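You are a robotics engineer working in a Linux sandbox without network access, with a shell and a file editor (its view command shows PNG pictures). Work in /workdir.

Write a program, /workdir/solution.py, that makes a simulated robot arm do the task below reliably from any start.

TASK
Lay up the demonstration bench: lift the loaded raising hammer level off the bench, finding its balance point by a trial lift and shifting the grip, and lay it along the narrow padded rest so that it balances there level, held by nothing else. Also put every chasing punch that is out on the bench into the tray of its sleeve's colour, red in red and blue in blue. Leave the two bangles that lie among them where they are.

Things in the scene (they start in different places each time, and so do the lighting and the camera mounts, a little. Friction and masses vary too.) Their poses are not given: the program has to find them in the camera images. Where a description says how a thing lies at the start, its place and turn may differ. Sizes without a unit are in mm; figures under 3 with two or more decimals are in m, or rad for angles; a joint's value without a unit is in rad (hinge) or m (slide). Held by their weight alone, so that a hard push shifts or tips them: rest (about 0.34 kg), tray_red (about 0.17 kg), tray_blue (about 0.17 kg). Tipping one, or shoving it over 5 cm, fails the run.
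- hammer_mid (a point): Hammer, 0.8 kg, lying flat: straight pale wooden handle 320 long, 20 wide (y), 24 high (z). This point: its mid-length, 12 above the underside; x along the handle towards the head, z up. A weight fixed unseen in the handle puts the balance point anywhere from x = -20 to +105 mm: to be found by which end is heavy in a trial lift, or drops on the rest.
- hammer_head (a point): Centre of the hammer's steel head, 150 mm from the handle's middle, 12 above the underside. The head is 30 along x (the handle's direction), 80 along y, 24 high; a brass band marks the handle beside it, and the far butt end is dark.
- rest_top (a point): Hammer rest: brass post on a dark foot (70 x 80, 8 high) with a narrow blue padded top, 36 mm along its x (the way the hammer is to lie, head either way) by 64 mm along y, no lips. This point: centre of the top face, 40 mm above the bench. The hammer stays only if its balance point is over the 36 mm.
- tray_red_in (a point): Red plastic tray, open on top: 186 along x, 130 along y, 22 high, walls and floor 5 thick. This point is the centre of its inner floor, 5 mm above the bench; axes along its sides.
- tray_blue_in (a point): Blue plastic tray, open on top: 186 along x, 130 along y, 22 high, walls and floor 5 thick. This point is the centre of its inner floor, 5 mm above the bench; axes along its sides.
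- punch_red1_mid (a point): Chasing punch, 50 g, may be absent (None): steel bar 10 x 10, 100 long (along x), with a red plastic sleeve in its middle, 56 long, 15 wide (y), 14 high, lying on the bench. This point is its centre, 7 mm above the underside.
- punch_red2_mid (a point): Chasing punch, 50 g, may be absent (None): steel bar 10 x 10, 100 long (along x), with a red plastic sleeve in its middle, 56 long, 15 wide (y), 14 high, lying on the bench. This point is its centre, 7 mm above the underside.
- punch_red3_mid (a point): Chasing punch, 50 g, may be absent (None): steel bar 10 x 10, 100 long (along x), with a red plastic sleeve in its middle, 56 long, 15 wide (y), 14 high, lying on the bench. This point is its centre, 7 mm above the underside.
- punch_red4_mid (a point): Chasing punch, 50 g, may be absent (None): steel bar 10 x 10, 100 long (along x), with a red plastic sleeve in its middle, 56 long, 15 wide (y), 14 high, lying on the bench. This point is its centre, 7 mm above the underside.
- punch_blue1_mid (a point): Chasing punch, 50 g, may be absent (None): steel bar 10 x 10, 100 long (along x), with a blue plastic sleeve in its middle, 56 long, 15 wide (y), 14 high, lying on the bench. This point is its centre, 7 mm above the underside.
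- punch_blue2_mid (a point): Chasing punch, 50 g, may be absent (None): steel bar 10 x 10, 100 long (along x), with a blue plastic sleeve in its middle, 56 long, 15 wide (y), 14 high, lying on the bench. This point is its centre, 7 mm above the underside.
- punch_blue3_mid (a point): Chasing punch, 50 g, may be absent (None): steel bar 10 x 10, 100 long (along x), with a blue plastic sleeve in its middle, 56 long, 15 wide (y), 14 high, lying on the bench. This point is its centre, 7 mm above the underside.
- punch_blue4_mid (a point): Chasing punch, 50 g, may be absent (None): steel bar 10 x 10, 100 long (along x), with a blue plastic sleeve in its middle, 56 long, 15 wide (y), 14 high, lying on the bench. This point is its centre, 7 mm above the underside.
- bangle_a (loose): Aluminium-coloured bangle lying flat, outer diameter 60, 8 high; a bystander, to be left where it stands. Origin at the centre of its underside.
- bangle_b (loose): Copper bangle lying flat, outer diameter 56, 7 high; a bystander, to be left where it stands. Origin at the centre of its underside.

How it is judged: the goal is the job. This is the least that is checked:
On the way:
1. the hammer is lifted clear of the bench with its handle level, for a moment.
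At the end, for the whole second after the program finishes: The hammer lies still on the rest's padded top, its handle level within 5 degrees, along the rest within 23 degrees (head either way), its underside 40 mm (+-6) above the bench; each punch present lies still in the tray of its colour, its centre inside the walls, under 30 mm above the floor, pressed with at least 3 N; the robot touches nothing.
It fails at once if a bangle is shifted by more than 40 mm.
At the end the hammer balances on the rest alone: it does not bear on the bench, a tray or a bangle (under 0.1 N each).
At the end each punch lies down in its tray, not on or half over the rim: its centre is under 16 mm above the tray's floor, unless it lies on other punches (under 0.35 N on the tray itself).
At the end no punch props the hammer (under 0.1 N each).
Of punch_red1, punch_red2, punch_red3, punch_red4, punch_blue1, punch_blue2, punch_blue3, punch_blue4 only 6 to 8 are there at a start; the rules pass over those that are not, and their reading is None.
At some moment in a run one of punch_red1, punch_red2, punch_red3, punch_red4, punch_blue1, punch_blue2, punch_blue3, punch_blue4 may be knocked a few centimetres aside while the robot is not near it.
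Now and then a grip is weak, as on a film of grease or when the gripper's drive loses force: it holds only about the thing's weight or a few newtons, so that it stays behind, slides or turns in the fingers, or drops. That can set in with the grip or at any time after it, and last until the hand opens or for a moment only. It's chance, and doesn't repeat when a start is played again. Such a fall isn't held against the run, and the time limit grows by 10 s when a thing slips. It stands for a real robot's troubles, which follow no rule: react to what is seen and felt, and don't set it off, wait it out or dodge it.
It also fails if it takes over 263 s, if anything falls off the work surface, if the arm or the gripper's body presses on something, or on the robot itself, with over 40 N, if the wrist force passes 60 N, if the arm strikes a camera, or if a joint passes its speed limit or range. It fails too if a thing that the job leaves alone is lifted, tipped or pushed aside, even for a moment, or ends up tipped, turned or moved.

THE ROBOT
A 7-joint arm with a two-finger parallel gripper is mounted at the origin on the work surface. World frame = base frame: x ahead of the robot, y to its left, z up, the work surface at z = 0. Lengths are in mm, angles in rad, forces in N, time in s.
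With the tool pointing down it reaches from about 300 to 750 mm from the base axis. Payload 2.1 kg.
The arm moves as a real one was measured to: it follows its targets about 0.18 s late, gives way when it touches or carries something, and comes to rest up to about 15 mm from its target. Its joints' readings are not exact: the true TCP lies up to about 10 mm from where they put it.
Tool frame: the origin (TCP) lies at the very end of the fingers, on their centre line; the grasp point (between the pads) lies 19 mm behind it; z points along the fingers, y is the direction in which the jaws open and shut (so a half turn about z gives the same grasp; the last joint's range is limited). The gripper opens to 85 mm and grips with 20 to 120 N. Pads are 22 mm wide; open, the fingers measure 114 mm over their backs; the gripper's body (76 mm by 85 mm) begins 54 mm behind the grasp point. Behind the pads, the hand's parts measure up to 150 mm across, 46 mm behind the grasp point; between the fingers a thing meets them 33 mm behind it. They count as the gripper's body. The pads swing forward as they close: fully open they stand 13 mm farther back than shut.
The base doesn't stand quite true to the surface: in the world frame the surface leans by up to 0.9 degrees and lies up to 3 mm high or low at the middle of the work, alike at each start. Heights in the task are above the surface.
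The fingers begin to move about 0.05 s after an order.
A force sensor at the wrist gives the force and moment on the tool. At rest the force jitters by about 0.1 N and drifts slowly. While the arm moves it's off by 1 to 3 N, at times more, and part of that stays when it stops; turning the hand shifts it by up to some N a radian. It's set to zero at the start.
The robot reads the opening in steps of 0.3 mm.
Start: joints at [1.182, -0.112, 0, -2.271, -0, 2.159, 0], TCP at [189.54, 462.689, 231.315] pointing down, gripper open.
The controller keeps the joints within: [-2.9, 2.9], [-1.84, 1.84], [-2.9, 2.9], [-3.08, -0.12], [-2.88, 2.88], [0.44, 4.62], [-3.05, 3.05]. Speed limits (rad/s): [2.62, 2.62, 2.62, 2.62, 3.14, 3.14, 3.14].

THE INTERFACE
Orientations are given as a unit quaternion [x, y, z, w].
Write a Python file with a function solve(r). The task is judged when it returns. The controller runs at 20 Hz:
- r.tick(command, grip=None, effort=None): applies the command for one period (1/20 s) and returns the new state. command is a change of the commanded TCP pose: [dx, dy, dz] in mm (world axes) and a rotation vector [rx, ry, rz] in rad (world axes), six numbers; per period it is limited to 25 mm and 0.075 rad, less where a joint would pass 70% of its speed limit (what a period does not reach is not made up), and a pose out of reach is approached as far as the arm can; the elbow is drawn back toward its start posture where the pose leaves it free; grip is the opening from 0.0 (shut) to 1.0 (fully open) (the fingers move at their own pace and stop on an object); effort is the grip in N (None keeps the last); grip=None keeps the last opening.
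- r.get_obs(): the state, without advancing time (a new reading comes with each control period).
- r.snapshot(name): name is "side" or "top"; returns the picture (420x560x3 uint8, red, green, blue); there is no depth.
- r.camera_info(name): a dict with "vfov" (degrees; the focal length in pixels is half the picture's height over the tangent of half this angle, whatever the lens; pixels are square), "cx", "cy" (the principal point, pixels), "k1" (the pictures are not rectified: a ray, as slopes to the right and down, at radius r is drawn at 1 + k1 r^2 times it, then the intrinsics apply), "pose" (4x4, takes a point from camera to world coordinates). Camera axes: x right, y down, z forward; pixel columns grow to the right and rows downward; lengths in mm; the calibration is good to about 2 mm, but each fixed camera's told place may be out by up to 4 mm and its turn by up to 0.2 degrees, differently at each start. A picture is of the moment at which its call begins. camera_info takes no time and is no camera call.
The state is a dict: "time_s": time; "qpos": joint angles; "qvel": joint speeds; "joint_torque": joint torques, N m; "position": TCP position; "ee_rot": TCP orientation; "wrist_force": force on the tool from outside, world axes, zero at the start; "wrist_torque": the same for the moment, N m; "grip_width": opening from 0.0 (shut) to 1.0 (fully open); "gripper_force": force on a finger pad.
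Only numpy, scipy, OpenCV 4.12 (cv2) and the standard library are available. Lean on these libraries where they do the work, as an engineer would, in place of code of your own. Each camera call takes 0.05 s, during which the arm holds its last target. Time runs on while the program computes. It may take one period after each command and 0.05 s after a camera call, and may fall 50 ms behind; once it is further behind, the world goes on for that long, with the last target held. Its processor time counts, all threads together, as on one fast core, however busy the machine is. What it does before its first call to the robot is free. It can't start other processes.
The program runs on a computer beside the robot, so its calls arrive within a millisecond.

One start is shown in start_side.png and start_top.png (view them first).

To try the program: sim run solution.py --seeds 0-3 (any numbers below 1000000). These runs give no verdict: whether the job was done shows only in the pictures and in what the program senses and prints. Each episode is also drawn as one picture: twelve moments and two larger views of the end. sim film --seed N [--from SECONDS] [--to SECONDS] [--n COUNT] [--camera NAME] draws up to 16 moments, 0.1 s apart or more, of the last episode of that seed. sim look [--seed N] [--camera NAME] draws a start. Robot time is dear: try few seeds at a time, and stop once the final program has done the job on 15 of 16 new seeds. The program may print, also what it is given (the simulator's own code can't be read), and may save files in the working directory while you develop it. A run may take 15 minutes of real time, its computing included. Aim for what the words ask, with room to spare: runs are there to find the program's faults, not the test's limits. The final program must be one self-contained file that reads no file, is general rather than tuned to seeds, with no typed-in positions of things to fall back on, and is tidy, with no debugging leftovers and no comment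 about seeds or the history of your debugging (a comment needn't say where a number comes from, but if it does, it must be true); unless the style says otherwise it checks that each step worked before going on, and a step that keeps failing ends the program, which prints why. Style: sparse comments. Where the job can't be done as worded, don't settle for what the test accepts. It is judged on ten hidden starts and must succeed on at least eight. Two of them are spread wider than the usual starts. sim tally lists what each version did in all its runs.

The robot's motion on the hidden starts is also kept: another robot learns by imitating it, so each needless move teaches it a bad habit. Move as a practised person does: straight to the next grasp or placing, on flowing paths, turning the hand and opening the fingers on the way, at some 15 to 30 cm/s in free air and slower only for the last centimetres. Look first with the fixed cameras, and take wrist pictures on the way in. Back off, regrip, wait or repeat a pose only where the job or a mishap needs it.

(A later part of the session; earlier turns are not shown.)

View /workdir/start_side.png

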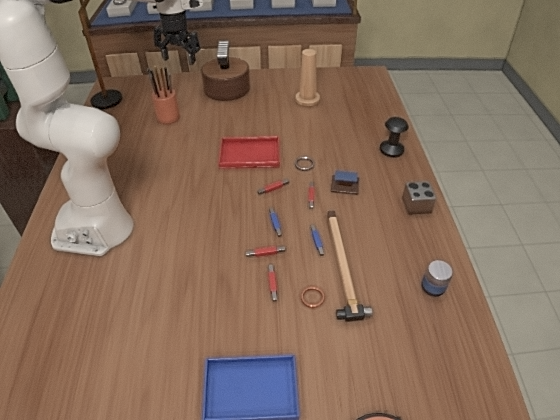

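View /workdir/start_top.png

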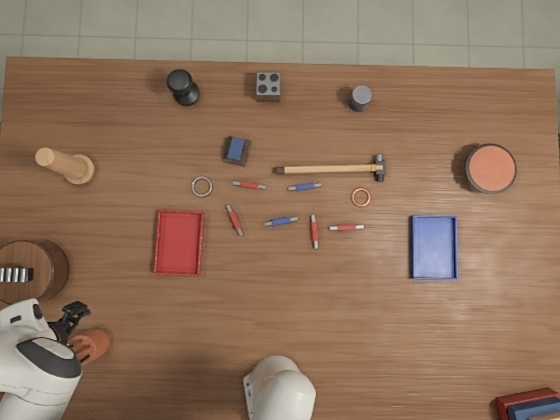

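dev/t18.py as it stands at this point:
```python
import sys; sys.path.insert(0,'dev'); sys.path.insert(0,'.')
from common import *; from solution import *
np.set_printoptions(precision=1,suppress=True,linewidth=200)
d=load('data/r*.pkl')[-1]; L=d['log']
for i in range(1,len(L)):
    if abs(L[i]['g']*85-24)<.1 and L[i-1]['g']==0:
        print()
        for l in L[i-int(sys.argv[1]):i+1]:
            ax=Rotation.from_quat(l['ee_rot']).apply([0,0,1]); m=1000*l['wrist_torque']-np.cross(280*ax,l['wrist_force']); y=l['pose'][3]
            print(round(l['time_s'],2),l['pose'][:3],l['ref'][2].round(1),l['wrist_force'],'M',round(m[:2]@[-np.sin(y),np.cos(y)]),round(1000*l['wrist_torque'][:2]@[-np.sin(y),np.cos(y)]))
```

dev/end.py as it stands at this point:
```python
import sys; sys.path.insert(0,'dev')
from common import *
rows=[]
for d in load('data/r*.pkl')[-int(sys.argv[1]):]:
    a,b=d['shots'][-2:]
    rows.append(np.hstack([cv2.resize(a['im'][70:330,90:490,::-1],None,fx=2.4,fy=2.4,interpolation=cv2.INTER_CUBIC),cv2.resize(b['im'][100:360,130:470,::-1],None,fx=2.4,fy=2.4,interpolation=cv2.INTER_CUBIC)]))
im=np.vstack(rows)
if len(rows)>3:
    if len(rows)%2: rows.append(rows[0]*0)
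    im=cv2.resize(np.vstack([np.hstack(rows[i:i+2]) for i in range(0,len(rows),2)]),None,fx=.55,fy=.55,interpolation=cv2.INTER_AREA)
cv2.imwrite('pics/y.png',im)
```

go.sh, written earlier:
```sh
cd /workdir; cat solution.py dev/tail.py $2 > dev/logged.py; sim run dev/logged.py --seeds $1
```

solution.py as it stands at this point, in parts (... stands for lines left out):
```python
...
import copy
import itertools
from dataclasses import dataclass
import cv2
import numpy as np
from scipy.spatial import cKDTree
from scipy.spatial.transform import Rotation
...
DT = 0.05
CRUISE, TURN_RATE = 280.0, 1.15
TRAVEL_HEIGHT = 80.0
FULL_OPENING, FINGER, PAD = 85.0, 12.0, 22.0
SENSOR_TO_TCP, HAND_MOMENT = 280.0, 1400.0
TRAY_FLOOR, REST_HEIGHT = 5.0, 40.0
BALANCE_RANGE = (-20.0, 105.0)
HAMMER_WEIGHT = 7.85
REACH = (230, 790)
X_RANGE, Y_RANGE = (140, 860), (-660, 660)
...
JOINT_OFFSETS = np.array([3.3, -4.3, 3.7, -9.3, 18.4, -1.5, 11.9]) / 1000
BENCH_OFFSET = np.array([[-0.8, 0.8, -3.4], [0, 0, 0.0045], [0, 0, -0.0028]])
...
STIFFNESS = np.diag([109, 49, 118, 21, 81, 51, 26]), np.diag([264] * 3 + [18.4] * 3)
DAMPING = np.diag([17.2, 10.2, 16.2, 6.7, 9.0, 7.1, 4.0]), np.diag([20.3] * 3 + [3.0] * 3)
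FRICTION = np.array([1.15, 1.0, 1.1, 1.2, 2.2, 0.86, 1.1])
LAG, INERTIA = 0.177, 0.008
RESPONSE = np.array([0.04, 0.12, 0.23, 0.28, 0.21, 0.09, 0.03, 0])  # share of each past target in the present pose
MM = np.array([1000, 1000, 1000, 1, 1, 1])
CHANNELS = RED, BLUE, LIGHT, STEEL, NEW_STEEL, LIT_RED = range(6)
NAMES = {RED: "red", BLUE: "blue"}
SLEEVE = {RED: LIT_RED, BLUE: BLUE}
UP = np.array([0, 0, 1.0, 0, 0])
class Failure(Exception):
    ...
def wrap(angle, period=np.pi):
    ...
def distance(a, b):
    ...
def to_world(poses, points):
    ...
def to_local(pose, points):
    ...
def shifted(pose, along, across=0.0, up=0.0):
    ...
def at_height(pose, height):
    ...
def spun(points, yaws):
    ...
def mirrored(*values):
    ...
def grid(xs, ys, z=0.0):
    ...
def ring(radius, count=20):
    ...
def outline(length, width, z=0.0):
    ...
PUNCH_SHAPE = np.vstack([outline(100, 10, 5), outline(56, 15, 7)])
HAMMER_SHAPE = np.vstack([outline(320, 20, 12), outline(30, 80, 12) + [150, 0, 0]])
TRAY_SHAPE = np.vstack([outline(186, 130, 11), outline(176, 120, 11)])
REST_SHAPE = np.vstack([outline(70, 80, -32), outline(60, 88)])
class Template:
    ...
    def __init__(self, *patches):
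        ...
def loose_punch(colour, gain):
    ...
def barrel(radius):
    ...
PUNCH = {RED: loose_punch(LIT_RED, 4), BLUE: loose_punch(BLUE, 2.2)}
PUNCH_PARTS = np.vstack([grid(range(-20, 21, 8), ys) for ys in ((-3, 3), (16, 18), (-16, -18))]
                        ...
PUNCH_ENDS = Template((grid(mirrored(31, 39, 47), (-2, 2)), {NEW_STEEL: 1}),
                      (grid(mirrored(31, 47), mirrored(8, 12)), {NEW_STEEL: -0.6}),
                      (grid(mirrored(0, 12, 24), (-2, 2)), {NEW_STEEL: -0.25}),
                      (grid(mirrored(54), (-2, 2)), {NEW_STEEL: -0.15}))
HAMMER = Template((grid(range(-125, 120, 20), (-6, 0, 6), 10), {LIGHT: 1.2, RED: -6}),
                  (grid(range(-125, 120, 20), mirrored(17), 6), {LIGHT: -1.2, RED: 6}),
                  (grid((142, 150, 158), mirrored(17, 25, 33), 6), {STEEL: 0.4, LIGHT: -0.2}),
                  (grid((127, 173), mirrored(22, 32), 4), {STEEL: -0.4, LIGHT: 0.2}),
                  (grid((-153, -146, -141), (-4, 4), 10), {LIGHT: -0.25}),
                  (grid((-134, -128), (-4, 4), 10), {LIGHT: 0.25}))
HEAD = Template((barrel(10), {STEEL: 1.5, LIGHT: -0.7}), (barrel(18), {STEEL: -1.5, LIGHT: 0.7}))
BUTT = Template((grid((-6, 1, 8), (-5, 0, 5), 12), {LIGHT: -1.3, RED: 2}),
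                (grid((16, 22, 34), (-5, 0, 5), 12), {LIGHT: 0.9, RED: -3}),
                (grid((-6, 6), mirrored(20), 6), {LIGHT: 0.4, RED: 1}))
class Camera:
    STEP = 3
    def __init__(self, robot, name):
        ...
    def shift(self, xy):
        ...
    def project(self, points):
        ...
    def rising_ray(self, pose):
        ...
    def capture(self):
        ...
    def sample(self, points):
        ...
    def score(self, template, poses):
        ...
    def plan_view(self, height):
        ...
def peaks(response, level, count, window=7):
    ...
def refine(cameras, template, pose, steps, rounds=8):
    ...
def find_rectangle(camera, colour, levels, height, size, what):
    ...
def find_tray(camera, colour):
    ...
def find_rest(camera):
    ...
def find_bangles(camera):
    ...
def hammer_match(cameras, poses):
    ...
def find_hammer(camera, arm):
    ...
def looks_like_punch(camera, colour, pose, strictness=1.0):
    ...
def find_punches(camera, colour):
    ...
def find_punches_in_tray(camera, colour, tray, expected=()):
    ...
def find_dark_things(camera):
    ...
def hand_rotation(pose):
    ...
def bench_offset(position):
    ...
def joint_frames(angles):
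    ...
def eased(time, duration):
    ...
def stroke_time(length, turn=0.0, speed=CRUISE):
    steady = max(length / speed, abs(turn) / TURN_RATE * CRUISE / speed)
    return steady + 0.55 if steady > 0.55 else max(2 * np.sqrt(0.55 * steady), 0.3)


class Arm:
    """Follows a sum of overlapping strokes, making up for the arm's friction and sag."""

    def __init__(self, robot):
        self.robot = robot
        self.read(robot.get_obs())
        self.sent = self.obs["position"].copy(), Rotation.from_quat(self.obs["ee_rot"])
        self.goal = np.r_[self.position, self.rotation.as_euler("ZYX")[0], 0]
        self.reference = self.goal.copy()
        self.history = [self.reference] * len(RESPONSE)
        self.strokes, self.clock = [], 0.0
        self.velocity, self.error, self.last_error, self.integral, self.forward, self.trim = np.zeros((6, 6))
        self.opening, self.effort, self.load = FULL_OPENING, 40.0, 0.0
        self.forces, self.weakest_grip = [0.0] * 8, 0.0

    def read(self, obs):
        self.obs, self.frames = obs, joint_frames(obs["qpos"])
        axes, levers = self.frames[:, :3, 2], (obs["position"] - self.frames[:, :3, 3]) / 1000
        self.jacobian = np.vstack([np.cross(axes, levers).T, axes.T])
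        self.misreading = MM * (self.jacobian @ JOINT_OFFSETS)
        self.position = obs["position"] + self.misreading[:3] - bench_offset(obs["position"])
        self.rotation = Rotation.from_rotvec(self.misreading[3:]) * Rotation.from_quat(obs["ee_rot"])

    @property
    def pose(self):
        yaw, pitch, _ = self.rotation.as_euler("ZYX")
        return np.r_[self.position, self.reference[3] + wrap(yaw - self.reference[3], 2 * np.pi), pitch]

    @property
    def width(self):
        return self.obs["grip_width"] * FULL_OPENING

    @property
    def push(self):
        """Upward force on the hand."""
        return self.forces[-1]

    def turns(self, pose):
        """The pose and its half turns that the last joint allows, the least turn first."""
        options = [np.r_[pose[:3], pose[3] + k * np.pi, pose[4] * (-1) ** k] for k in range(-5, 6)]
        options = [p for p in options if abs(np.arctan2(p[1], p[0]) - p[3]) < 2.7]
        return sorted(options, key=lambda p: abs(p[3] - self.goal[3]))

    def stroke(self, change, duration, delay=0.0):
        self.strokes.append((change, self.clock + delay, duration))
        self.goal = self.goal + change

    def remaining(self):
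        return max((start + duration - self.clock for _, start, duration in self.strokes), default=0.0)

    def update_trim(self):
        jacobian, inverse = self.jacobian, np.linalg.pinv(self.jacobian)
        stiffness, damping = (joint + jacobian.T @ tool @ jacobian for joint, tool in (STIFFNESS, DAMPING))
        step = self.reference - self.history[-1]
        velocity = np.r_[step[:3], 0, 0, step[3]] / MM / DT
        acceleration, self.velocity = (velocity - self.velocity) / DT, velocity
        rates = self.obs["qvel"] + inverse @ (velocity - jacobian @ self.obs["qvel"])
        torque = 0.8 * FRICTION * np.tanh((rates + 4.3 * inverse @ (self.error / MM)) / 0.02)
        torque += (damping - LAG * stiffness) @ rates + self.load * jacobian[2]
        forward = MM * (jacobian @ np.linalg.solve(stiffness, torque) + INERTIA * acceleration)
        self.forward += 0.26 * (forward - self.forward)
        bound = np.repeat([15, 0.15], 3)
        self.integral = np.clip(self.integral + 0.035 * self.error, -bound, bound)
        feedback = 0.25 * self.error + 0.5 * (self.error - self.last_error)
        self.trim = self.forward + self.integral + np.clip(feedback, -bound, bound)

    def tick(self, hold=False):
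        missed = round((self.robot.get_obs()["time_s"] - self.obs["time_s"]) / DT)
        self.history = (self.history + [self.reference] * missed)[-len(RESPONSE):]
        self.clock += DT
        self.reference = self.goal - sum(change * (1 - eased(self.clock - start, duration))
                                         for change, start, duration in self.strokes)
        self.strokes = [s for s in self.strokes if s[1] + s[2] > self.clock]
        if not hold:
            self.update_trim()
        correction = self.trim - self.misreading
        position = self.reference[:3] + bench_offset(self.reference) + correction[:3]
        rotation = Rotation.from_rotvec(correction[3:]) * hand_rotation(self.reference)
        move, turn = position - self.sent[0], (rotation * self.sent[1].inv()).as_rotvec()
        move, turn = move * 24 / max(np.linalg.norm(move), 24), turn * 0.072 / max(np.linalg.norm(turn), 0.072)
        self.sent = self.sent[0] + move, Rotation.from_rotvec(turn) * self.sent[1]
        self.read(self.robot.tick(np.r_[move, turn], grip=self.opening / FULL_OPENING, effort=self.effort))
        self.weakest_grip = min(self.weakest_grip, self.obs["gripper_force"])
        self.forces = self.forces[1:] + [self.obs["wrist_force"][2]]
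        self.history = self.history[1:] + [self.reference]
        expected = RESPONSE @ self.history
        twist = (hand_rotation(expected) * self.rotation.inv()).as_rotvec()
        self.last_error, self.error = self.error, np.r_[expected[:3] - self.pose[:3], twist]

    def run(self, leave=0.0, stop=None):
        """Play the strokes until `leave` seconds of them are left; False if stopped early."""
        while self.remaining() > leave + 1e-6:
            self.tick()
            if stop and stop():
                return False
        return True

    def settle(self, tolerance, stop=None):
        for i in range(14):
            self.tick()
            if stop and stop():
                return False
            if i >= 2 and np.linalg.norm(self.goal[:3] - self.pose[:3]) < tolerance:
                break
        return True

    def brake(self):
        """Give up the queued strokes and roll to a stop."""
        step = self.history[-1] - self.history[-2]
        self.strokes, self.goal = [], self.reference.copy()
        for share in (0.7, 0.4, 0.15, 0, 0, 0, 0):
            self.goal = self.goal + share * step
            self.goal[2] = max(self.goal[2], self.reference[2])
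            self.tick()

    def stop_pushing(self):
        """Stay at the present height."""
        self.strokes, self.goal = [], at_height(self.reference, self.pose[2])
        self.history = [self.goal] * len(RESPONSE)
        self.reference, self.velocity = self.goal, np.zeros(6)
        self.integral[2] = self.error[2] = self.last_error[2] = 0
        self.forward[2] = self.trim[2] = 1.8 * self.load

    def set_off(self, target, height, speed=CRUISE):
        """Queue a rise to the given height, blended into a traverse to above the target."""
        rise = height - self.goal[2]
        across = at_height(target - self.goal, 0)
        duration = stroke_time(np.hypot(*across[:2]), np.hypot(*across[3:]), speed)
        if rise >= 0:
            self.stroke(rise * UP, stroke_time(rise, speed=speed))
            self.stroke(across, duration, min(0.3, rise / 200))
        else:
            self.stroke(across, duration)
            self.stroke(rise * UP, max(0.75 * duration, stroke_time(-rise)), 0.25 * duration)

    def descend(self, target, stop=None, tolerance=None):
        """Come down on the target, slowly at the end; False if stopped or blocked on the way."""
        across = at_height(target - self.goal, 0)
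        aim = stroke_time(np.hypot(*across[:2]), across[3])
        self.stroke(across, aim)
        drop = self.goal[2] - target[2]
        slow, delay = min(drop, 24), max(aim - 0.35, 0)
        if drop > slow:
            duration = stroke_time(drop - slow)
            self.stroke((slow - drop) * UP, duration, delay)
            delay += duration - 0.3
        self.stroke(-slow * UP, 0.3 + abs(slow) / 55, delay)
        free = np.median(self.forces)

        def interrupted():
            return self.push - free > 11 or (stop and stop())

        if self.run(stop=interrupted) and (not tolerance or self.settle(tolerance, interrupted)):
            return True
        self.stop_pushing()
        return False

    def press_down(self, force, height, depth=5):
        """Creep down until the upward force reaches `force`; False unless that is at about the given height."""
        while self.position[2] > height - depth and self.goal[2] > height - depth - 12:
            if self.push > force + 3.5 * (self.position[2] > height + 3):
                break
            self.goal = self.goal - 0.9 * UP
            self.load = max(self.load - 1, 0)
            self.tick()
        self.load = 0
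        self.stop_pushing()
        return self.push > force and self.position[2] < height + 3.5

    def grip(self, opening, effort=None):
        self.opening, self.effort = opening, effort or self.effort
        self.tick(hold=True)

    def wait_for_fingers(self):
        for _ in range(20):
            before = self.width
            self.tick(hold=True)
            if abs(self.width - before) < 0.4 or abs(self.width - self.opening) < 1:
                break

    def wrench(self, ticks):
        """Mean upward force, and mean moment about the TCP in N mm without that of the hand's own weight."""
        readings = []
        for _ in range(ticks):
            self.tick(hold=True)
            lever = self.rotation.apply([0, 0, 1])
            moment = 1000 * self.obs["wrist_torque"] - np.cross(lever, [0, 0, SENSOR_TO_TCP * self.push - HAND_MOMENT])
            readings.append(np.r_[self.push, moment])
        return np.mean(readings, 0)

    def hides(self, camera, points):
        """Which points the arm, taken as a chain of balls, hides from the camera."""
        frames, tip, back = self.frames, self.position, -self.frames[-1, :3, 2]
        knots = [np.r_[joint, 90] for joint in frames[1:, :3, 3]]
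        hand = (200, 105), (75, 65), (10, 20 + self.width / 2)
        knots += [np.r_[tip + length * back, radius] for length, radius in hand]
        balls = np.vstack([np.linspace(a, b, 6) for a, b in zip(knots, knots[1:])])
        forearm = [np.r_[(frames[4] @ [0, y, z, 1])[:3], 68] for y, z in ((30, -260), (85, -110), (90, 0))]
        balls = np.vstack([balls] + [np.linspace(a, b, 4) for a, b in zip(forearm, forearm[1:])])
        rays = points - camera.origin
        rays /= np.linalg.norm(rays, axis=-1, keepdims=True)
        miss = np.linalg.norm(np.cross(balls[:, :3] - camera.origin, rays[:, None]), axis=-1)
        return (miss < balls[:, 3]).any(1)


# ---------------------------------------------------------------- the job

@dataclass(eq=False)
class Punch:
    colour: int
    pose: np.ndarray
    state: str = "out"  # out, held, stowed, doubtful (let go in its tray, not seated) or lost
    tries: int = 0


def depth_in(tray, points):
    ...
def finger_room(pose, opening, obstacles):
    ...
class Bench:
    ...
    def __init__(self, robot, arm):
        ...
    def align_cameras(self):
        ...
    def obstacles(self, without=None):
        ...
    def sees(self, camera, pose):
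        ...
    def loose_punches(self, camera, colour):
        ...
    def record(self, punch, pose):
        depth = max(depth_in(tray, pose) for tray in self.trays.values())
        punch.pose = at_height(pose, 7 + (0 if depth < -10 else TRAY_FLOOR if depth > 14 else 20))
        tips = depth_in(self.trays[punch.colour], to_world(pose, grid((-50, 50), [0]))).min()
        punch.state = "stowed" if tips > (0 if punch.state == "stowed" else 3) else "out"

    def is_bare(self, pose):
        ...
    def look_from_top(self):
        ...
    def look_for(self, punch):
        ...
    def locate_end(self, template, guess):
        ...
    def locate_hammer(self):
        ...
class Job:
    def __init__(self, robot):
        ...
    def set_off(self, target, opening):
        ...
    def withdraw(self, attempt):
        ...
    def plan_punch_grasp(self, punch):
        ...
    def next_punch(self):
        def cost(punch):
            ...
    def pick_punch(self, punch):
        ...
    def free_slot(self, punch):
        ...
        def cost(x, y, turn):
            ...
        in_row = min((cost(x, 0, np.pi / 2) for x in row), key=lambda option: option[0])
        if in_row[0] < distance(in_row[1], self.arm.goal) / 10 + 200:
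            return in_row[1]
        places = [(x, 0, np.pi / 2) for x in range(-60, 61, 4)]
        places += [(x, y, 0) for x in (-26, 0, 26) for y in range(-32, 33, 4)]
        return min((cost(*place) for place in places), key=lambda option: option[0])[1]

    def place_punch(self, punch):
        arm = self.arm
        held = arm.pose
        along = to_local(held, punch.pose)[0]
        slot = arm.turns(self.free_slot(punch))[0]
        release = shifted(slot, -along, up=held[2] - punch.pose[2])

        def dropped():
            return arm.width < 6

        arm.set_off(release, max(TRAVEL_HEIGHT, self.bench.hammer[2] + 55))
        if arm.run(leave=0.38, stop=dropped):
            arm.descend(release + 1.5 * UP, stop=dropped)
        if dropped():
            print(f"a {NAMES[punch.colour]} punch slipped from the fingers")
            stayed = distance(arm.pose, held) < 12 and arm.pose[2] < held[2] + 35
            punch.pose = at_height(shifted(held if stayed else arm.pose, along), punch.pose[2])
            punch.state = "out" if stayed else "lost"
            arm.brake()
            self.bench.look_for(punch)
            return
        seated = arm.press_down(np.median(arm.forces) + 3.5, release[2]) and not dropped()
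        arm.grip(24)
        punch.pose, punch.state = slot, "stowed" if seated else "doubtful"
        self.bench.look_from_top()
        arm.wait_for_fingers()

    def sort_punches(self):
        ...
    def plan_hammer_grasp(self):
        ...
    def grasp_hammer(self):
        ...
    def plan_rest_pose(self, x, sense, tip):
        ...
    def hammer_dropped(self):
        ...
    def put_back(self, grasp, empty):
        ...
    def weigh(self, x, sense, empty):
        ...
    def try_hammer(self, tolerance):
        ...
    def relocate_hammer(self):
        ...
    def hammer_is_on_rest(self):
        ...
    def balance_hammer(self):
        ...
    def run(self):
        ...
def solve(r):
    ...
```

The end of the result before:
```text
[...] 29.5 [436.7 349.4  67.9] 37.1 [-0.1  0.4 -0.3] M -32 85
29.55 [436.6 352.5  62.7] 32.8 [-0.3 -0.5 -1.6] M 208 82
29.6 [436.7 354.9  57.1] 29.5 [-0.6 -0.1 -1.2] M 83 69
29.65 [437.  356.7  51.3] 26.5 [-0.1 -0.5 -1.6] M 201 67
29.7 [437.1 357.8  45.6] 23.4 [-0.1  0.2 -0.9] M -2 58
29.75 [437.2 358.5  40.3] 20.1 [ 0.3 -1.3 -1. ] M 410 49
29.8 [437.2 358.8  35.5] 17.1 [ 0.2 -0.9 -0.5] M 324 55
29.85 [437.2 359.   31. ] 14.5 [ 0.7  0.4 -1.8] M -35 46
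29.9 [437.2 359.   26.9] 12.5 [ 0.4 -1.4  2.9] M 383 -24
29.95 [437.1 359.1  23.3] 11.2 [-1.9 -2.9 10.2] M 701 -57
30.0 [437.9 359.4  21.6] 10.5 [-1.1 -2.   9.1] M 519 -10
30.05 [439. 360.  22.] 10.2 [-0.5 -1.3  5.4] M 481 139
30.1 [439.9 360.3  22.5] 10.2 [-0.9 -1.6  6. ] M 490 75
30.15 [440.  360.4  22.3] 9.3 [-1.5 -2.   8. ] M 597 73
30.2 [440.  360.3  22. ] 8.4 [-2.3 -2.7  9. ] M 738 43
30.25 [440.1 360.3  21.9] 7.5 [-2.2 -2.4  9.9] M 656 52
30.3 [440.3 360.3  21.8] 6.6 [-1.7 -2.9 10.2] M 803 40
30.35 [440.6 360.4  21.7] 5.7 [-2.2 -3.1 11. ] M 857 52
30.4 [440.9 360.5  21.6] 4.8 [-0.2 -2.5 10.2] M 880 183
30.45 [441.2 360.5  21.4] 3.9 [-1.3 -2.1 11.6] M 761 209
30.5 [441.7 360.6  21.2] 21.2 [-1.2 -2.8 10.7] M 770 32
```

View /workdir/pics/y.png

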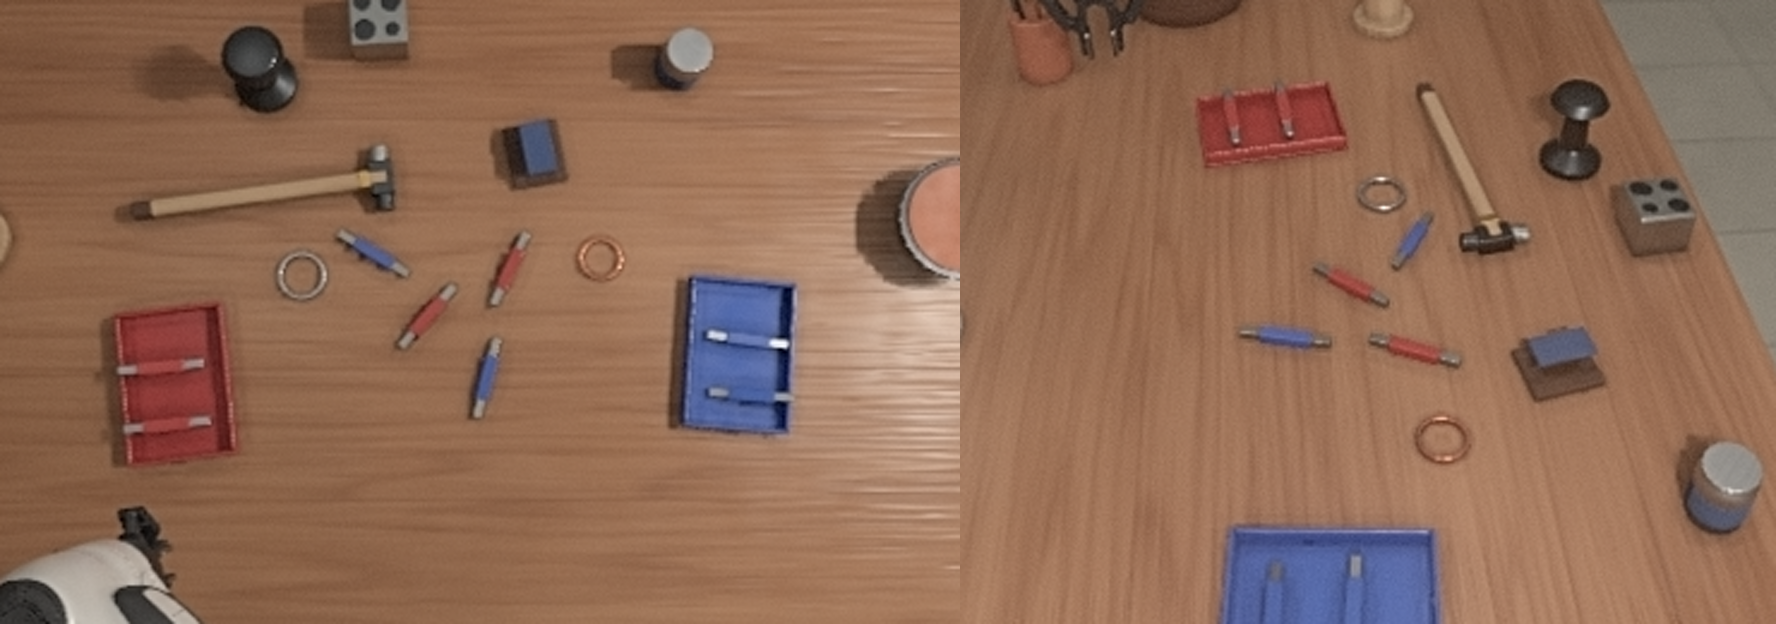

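```bash
cd /workdir; python3 - <<'E'
s=open('solution.py').read()
s=s.replace('''    def hides(self''','''    def contact_place(self):
        """Where along the hand's x axis the upward force acts."""
        readings = []
        for _ in range(4):
            self.tick(hold=True)
            lever = self.rotation.apply([0, 0, SENSOR_TO_TCP])
            moment = 1000 * self.obs["wrist_torque"] - np.cross(lever, self.obs["wrist_force"])
            readings.append(moment @ self.rotation.apply([0, 1, 0]) / max(self.push, 3))
        return np.mean(readings)

    def hides(self''')
s=s.replace('''    tries: int = 0
''','''    tries: int = 0
    margin: float = 3  # how far inside the tray's outline its tips must be seen for it to count as stowed
''')
s=s.replace('''(0 if punch.state == "stowed" else 3)''','''(0 if punch.state == "stowed" else punch.margin)''')
s=s.replace('''        if arm.run(leave=0.38, stop=dropped):
            arm.descend(release + 1.5 * UP, stop=dropped)
        if dropped():
''','''        if arm.run(leave=0.38, stop=dropped):
            slot += self.lower_into_tray(punch.colour, release, along, dropped)
        if dropped():
''')
s=s.replace('''        punch.pose, punch.state = slot, "stowed" if seated else "doubtful"
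''','''        punch.pose = slot
        punch.state, punch.margin = ("stowed", 3) if seated else ("doubtful", 8)
''')
s=s.replace('''    def place_punch(self''','''    def lower_into_tray(self, colour, release, along, dropped):
        """Come down, moving aside if an end of the punch lands on the rim; gives the shift that took."""
        arm, shift, free = self.arm, np.zeros(5), np.median(self.arm.forces)
        arm.descend(release + 1.5 * UP, stop=dropped)
        for _ in range(2):
            if dropped() or np.mean(arm.forces[-2:]) < free + 4.5 or arm.pose[2] < release[2] + 8:
                break
            caught = arm.contact_place() - along
            if abs(caught) < 30:
                break
            print(f"a {NAMES[colour]} punch met the tray's rim")
            shift += shifted(release, -np.copysign(7, caught)) - release
            arm.stop_pushing()
            arm.set_off(release + shift, release[2] + 24)
            arm.run()
            arm.descend(release + shift + 1.5 * UP, stop=dropped)
        self.bench.trays[colour] += shift
        return shift

    def place_punch(self''')
open('solution.py','w').write(s)
E
python3 -m pyflakes solution.py; sh dev/go.sh 230 dev/f2.py | grep -v drawn; python3 dev/t18.py 45 | head -96; python3 dev/end.py 1
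```

View /workdir/pics/y.png

```text
seed 230: ran (35.33 s, 0.12 s of it while the program computed)
  peaks (forces smoothed over 0.04 s; joint_speed as a share of its limit): {'wrist_N': 12.49, 'joint_speed': 0.5}
  printed:
    [7.0] a blue punch met the tray's rim
    [8.7] placed 1 stowed [ 404.39 -346.84   12.      1.49    0.  ]
    [16.1] a red punch met the tray's rim
    [17.7] placed 0 stowed [368.77 341.83  12.    -1.45   0.  ]
    [25.2] placed 1 stowed [ 440.27 -349.82   12.      1.49    0.  ]
    [32.2] placed 0 stowed [404.49 346.31  12.    -1.45   0.  ]
    [33.9] stopped: enough
    [(0, 'out', 0), (0, 'stowed', 1), (0, 'out', 0), (0, 'stowed', 1), (1, 'out', 0), (1, 'stowed', 1), (1, 'stowed', 1), (1, 'out', 0)] balance 42 hammer [657.7  244.09  12.     4.84   0.  ] on pad [299.71  -9.12]
1 run

6.33 [ 401.6 -352.2   57.4] 29.1 [ 0.8 -0.  -0.9] M 84 68
6.38 [ 401.5 -353.7   51.5] 26.1 [ 0.9  0.1 -0.5] M 132 75
6.42 [ 401.4 -354.7   45.7] 23.0 [-0.   0.2 -0.2] M 101 56
6.47 [ 401.3 -355.1   40.2] 19.8 [-0.2 -0.1 -0.7] M 6 46
6.53 [ 401.1 -355.1   35.1] 16.7 [ 0.9 -0.2 -1.4] M 13 46
6.58 [ 400.9 -355.    30.4] 14.0 [ 0.3  0.3 -0.9] M 135 50
6.62 [ 400.7 -354.8   26.2] 12.0 [-1.   1.6  6.3] M 282 -134
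6.67 [ 400.6 -354.7   22.5] 10.6 [-2.4  2.   9.6] M 473 17
6.72 [ 401.6 -355.1   21. ] 9.9 [-0.9  1.7  8.9] M 319 -88
6.78 [ 403.  -355.7   21.2] 9.6 [-0.9  0.7  6.9] M 182 44
6.83 [ 404.1 -356.2   21.6] 9.6 [-1.9  1.1  7.5] M 337 94
6.88 [ 404.5 -356.3   21.5] 9.6 [-2.4  1.9  8.8] M 540 86
6.92 [ 404.6 -356.3   21.3] 9.6 [-2.5  1.9  9.3] M 510 63
6.97 [ 404.7 -356.3   21.1] 9.6 [-2.6  2.3 10.5] M 648 107
7.03 [ 405.  -356.4   21. ] 9.6 [-2.   2.2 10.7] M 544 -1
7.08 [ 405.4 -356.5   20.9] 21.2 [-2.5  1.2 11.1] M 430 201
7.12 [ 405.9 -356.6   20.9] 23.1 [-1.9  2.5  8.6] M 470 -140
7.17 [ 406.1 -356.7   20.9] 26.5 [-0.6  1.1  3.1] M 358 70
7.22 [ 406.4 -357.1   21.8] 29.9 [-0.3 -0.2 -0.7] M 29 76
7.28 [ 406.2 -357.    22.6] 31.8 [-0.  -0.1 -0.6] M 41 70
7.33 [ 405.8 -356.3   23. ] 32.1 [-0.7 -0.2 -0.8] M -24 46
7.38 [ 405.6 -355.3   23.6] 32.1 [-0.1 -0.1 -0.3] M 23 38
7.42 [ 406.  -354.1   24.3] 32.1 [-0.5  0.4 -0.6] M 121 23
7.47 [ 406.9 -353.1   25.1] 32.0 [ 0.1 -0.1 -0.9] M 10 28
7.53 [ 407.7 -352.3   25.8] 31.7 [ 0.1  0.3 -0.7] M 109 31
7.58 [ 408.1 -351.8   26.5] 30.8 [-0.2  0.4 -0.1] M 150 41
7.62 [ 408.  -351.4   27.1] 29.2 [ 0.1 -0.2 -0. ] M -7 34
7.67 [ 407.8 -351.1   27.7] 27.0 [-0.1  0.5  0.1] M 189 48
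7.72 [ 407.4 -350.8   28. ] 24.2 [ 0.3 -0.1  0.3] M 6 31
7.78 [ 406.9 -350.3   27.8] 21.1 [ 0.6 -0.1  0.2] M 19 35
7.83 [ 406.3 -349.7   27.2] 18.0 [ 0.5 -0.6 -0.5] M -99 55
7.88 [ 405.6 -348.9   26.4] 15.1 [0.2 0.3 0.2] M 106 24
7.92 [ 404.9 -348.    25.4] 12.8 [ 0.3 -0.2  0.3] M -19 45
7.97 [ 404.5 -347.5   24.2] 11.1 [ 0.   0.6 -0.4] M 210 45
8.03 [ 404.3 -347.3   22.6] 10.1 [-0.1  1.  -0.4] M 329 56
8.07 [ 404.2 -347.2   20.7] 9.7 [-0.2  0.1 -0.8] M 93 60
8.12 [ 404.1 -347.2   18.4] 9.6 [-0.2 -0.1 -0.3] M 8 44
8.18 [ 403.8 -347.1   16. ] 9.6 [ 0.   0.1 -0.9] M 71 51
8.22 [ 403.5 -346.9   13.7] 8.7 [-0.1 -0.1 -0.5] M 11 47
8.28 [ 403.2 -346.7   11.8] 7.8 [-0.3  0.  -0.6] M 53 54
8.32 [ 403.2 -346.5   10.4] 6.9 [ 0.   0.  -0.7] M 63 54
8.38 [ 403.3 -346.5    9.3] 6.0 [0.  0.3 0.1] M 128 51
8.43 [ 403.3 -346.4    8.4] 5.1 [-0.2  0.4 -0.2] M 152 41
8.47 [ 403.4 -346.4    7.8] 4.2 [-0.2 -0.   1.1] M 7 21
8.53 [ 403.6 -346.6    7.6] 3.3 [-1.6  1.4  4.2] M 120 -224
8.57 [ 403.8 -346.7    7.6] 7.6 [-1.6  1.7  6.1] M 78 -351

15.32 [366.5 341.1  69.4] 37.3 [ 1.4  0.1 -0.3] M 92 63
15.38 [366.4 344.   64.1] 33.0 [ 1.  -1.1 -0.5] M 406 69
15.43 [366.4 346.2  58.4] 29.7 [-0.1 -1.2 -1.4] M 390 62
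15.47 [366.5 347.9  52.4] 26.8 [-0.2 -1.  -1.7] M 327 45
15.53 [366.4 348.9  46.5] 23.6 [ 1.5 -0.4 -0.9] M 211 59
15.57 [366.3 349.5  41. ] 20.4 [-0.3 -0.3 -0.1] M 126 43
15.62 [366.1 349.9  35.9] 17.3 [ 0.6 -0.5  0.3] M 202 40
15.68 [366.  350.   31.3] 14.7 [ 0.8 -1.8 -0.6] M 576 50
15.72 [365.8 350.1  27.1] 12.8 [-0.2 -2.5  4.5] M 629 -65
15.78 [365.6 350.2  23.4] 11.5 [-1.7 -3.3 10.8] M 796 -54
15.82 [366.6 350.8  21.7] 10.8 [-1.4 -3.3 10.4] M 745 -108
15.88 [367.9 351.6  22. ] 10.6 [-0.9 -2.8  8.7] M 752 4
15.93 [368.9 352.1  22.4] 10.6 [-1.1 -2.5  9. ] M 703 50
15.97 [369.2 352.2  22.3] 10.6 [-1.6 -3.   9.7] M 818 31
16.02 [369.2 352.1  22.2] 10.6 [-2.5 -2.9 10.5] M 743 21
16.07 [369.3 352.1  22.1] 10.6 [-2.5 -3.5 11.2] M 881 3
16.12 [369.3 352.2  22. ] 10.6 [-2.9 -3.7 12.2] M 912 -24
16.18 [369.4 352.1  21.9] 22.2 [ 0.1 -1.9  9.4] M 838 291
16.23 [369.6 352.2  21.8] 24.1 [-1.1 -2.3  8.7] M 780 162
16.27 [370.1 352.4  22. ] 27.5 [-0.8 -1.6  4. ] M 581 175
16.32 [370.4 352.6  22.7] 30.9 [-0.1 -0.1 -0.2] M 96 66
16.38 [370.4 352.6  23.5] 32.8 [ 0.2 -0.6  0.3] M 232 65
16.43 [370.  351.9  23.9] 33.1 [-0.6  0.2 -0.5] M -23 54
16.48 [369.6 351.   24.4] 33.1 [-0.8 -0.7 -0.8] M 218 60
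16.52 [369.8 349.9  25. ] 33.1 [ 0.  -0.9 -0. ] M 302 50
16.57 [370.3 348.9  25.7] 33.1 [ 0.2 -0.9 -0.2] M 301 33
16.62 [371.  348.1  26.4] 32.7 [ 0.3 -0.8 -0.5] M 282 47
16.68 [371.5 347.3  27.1] 31.8 [ 0.7 -0.9 -0.7] M 319 32
16.73 [371.7 346.6  27.8] 30.3 [ 0.9 -0.8 -0.3] M 286 39
16.77 [371.7 346.   28.4] 28.1 [ 0.6 -0.3 -0.3] M 151 40
16.82 [371.5 345.6  28.7] 25.3 [ 0.5 -0.8  0. ] M 276 44
16.88 [371.1 345.1  28.6] 22.2 [ 0.4 -0.9 -0.3] M 289 37
16.93 [370.5 344.4  28. ] 19.0 [-0.2 -0.8 -0.8] M 274 50
16.98 [369.8 343.6  27.3] 16.2 [ 0.3 -0.7  0.2] M 246 29
17.02 [369.1 342.8  26.4] 13.8 [ 0.6 -0.9 -0.8] M 284 30
17.07 [368.8 342.4  25.1] 12.1 [ 0.3 -1.3 -0.3] M 427 49
17.12 [368.6 342.3  23.5] 11.1 [-0.1 -0.9 -0.7] M 301 61
17.18 [368.5 342.3  21.4] 10.7 [ 0.1 -1.  -0.4] M 338 70
17.23 [368.3 342.3  19. ] 10.6 [ 0.5 -1.9 -1.2] M 598 58
17.27 [368.  342.1  16.6] 10.6 [ 0.2 -1.4 -1.3] M 447 67
17.32 [367.7 341.8  14.4] 9.7 [-0.1 -1.4 -1.1] M 439 55
17.38 [367.4 341.6  12.5] 8.8 [ 0.1 -0.8 -0.9] M 278 54
17.43 [367.4 341.4  11.2] 7.9 [-0.  -1.1 -0.8] M 369 52
17.48 [367.5 341.3  10.1] 7.0 [-0.3 -1.  -0.4] M 324 48
17.52 [367.6 341.3   9.3] 6.1 [-2.2 -3.4  5.9] M 456 -418
17.57 [367.6 341.4   8.8] 8.8 [-0.4 -1.6  2.1] M 312 -134

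22.88 [432.2 -95.1  82.7] 80.0 [-0.1 -0.1 -0.6] M -20 23
Exception ignored on flushing sys.stdout:
BrokenPipeError: [Errno 32] Broken pipe
```

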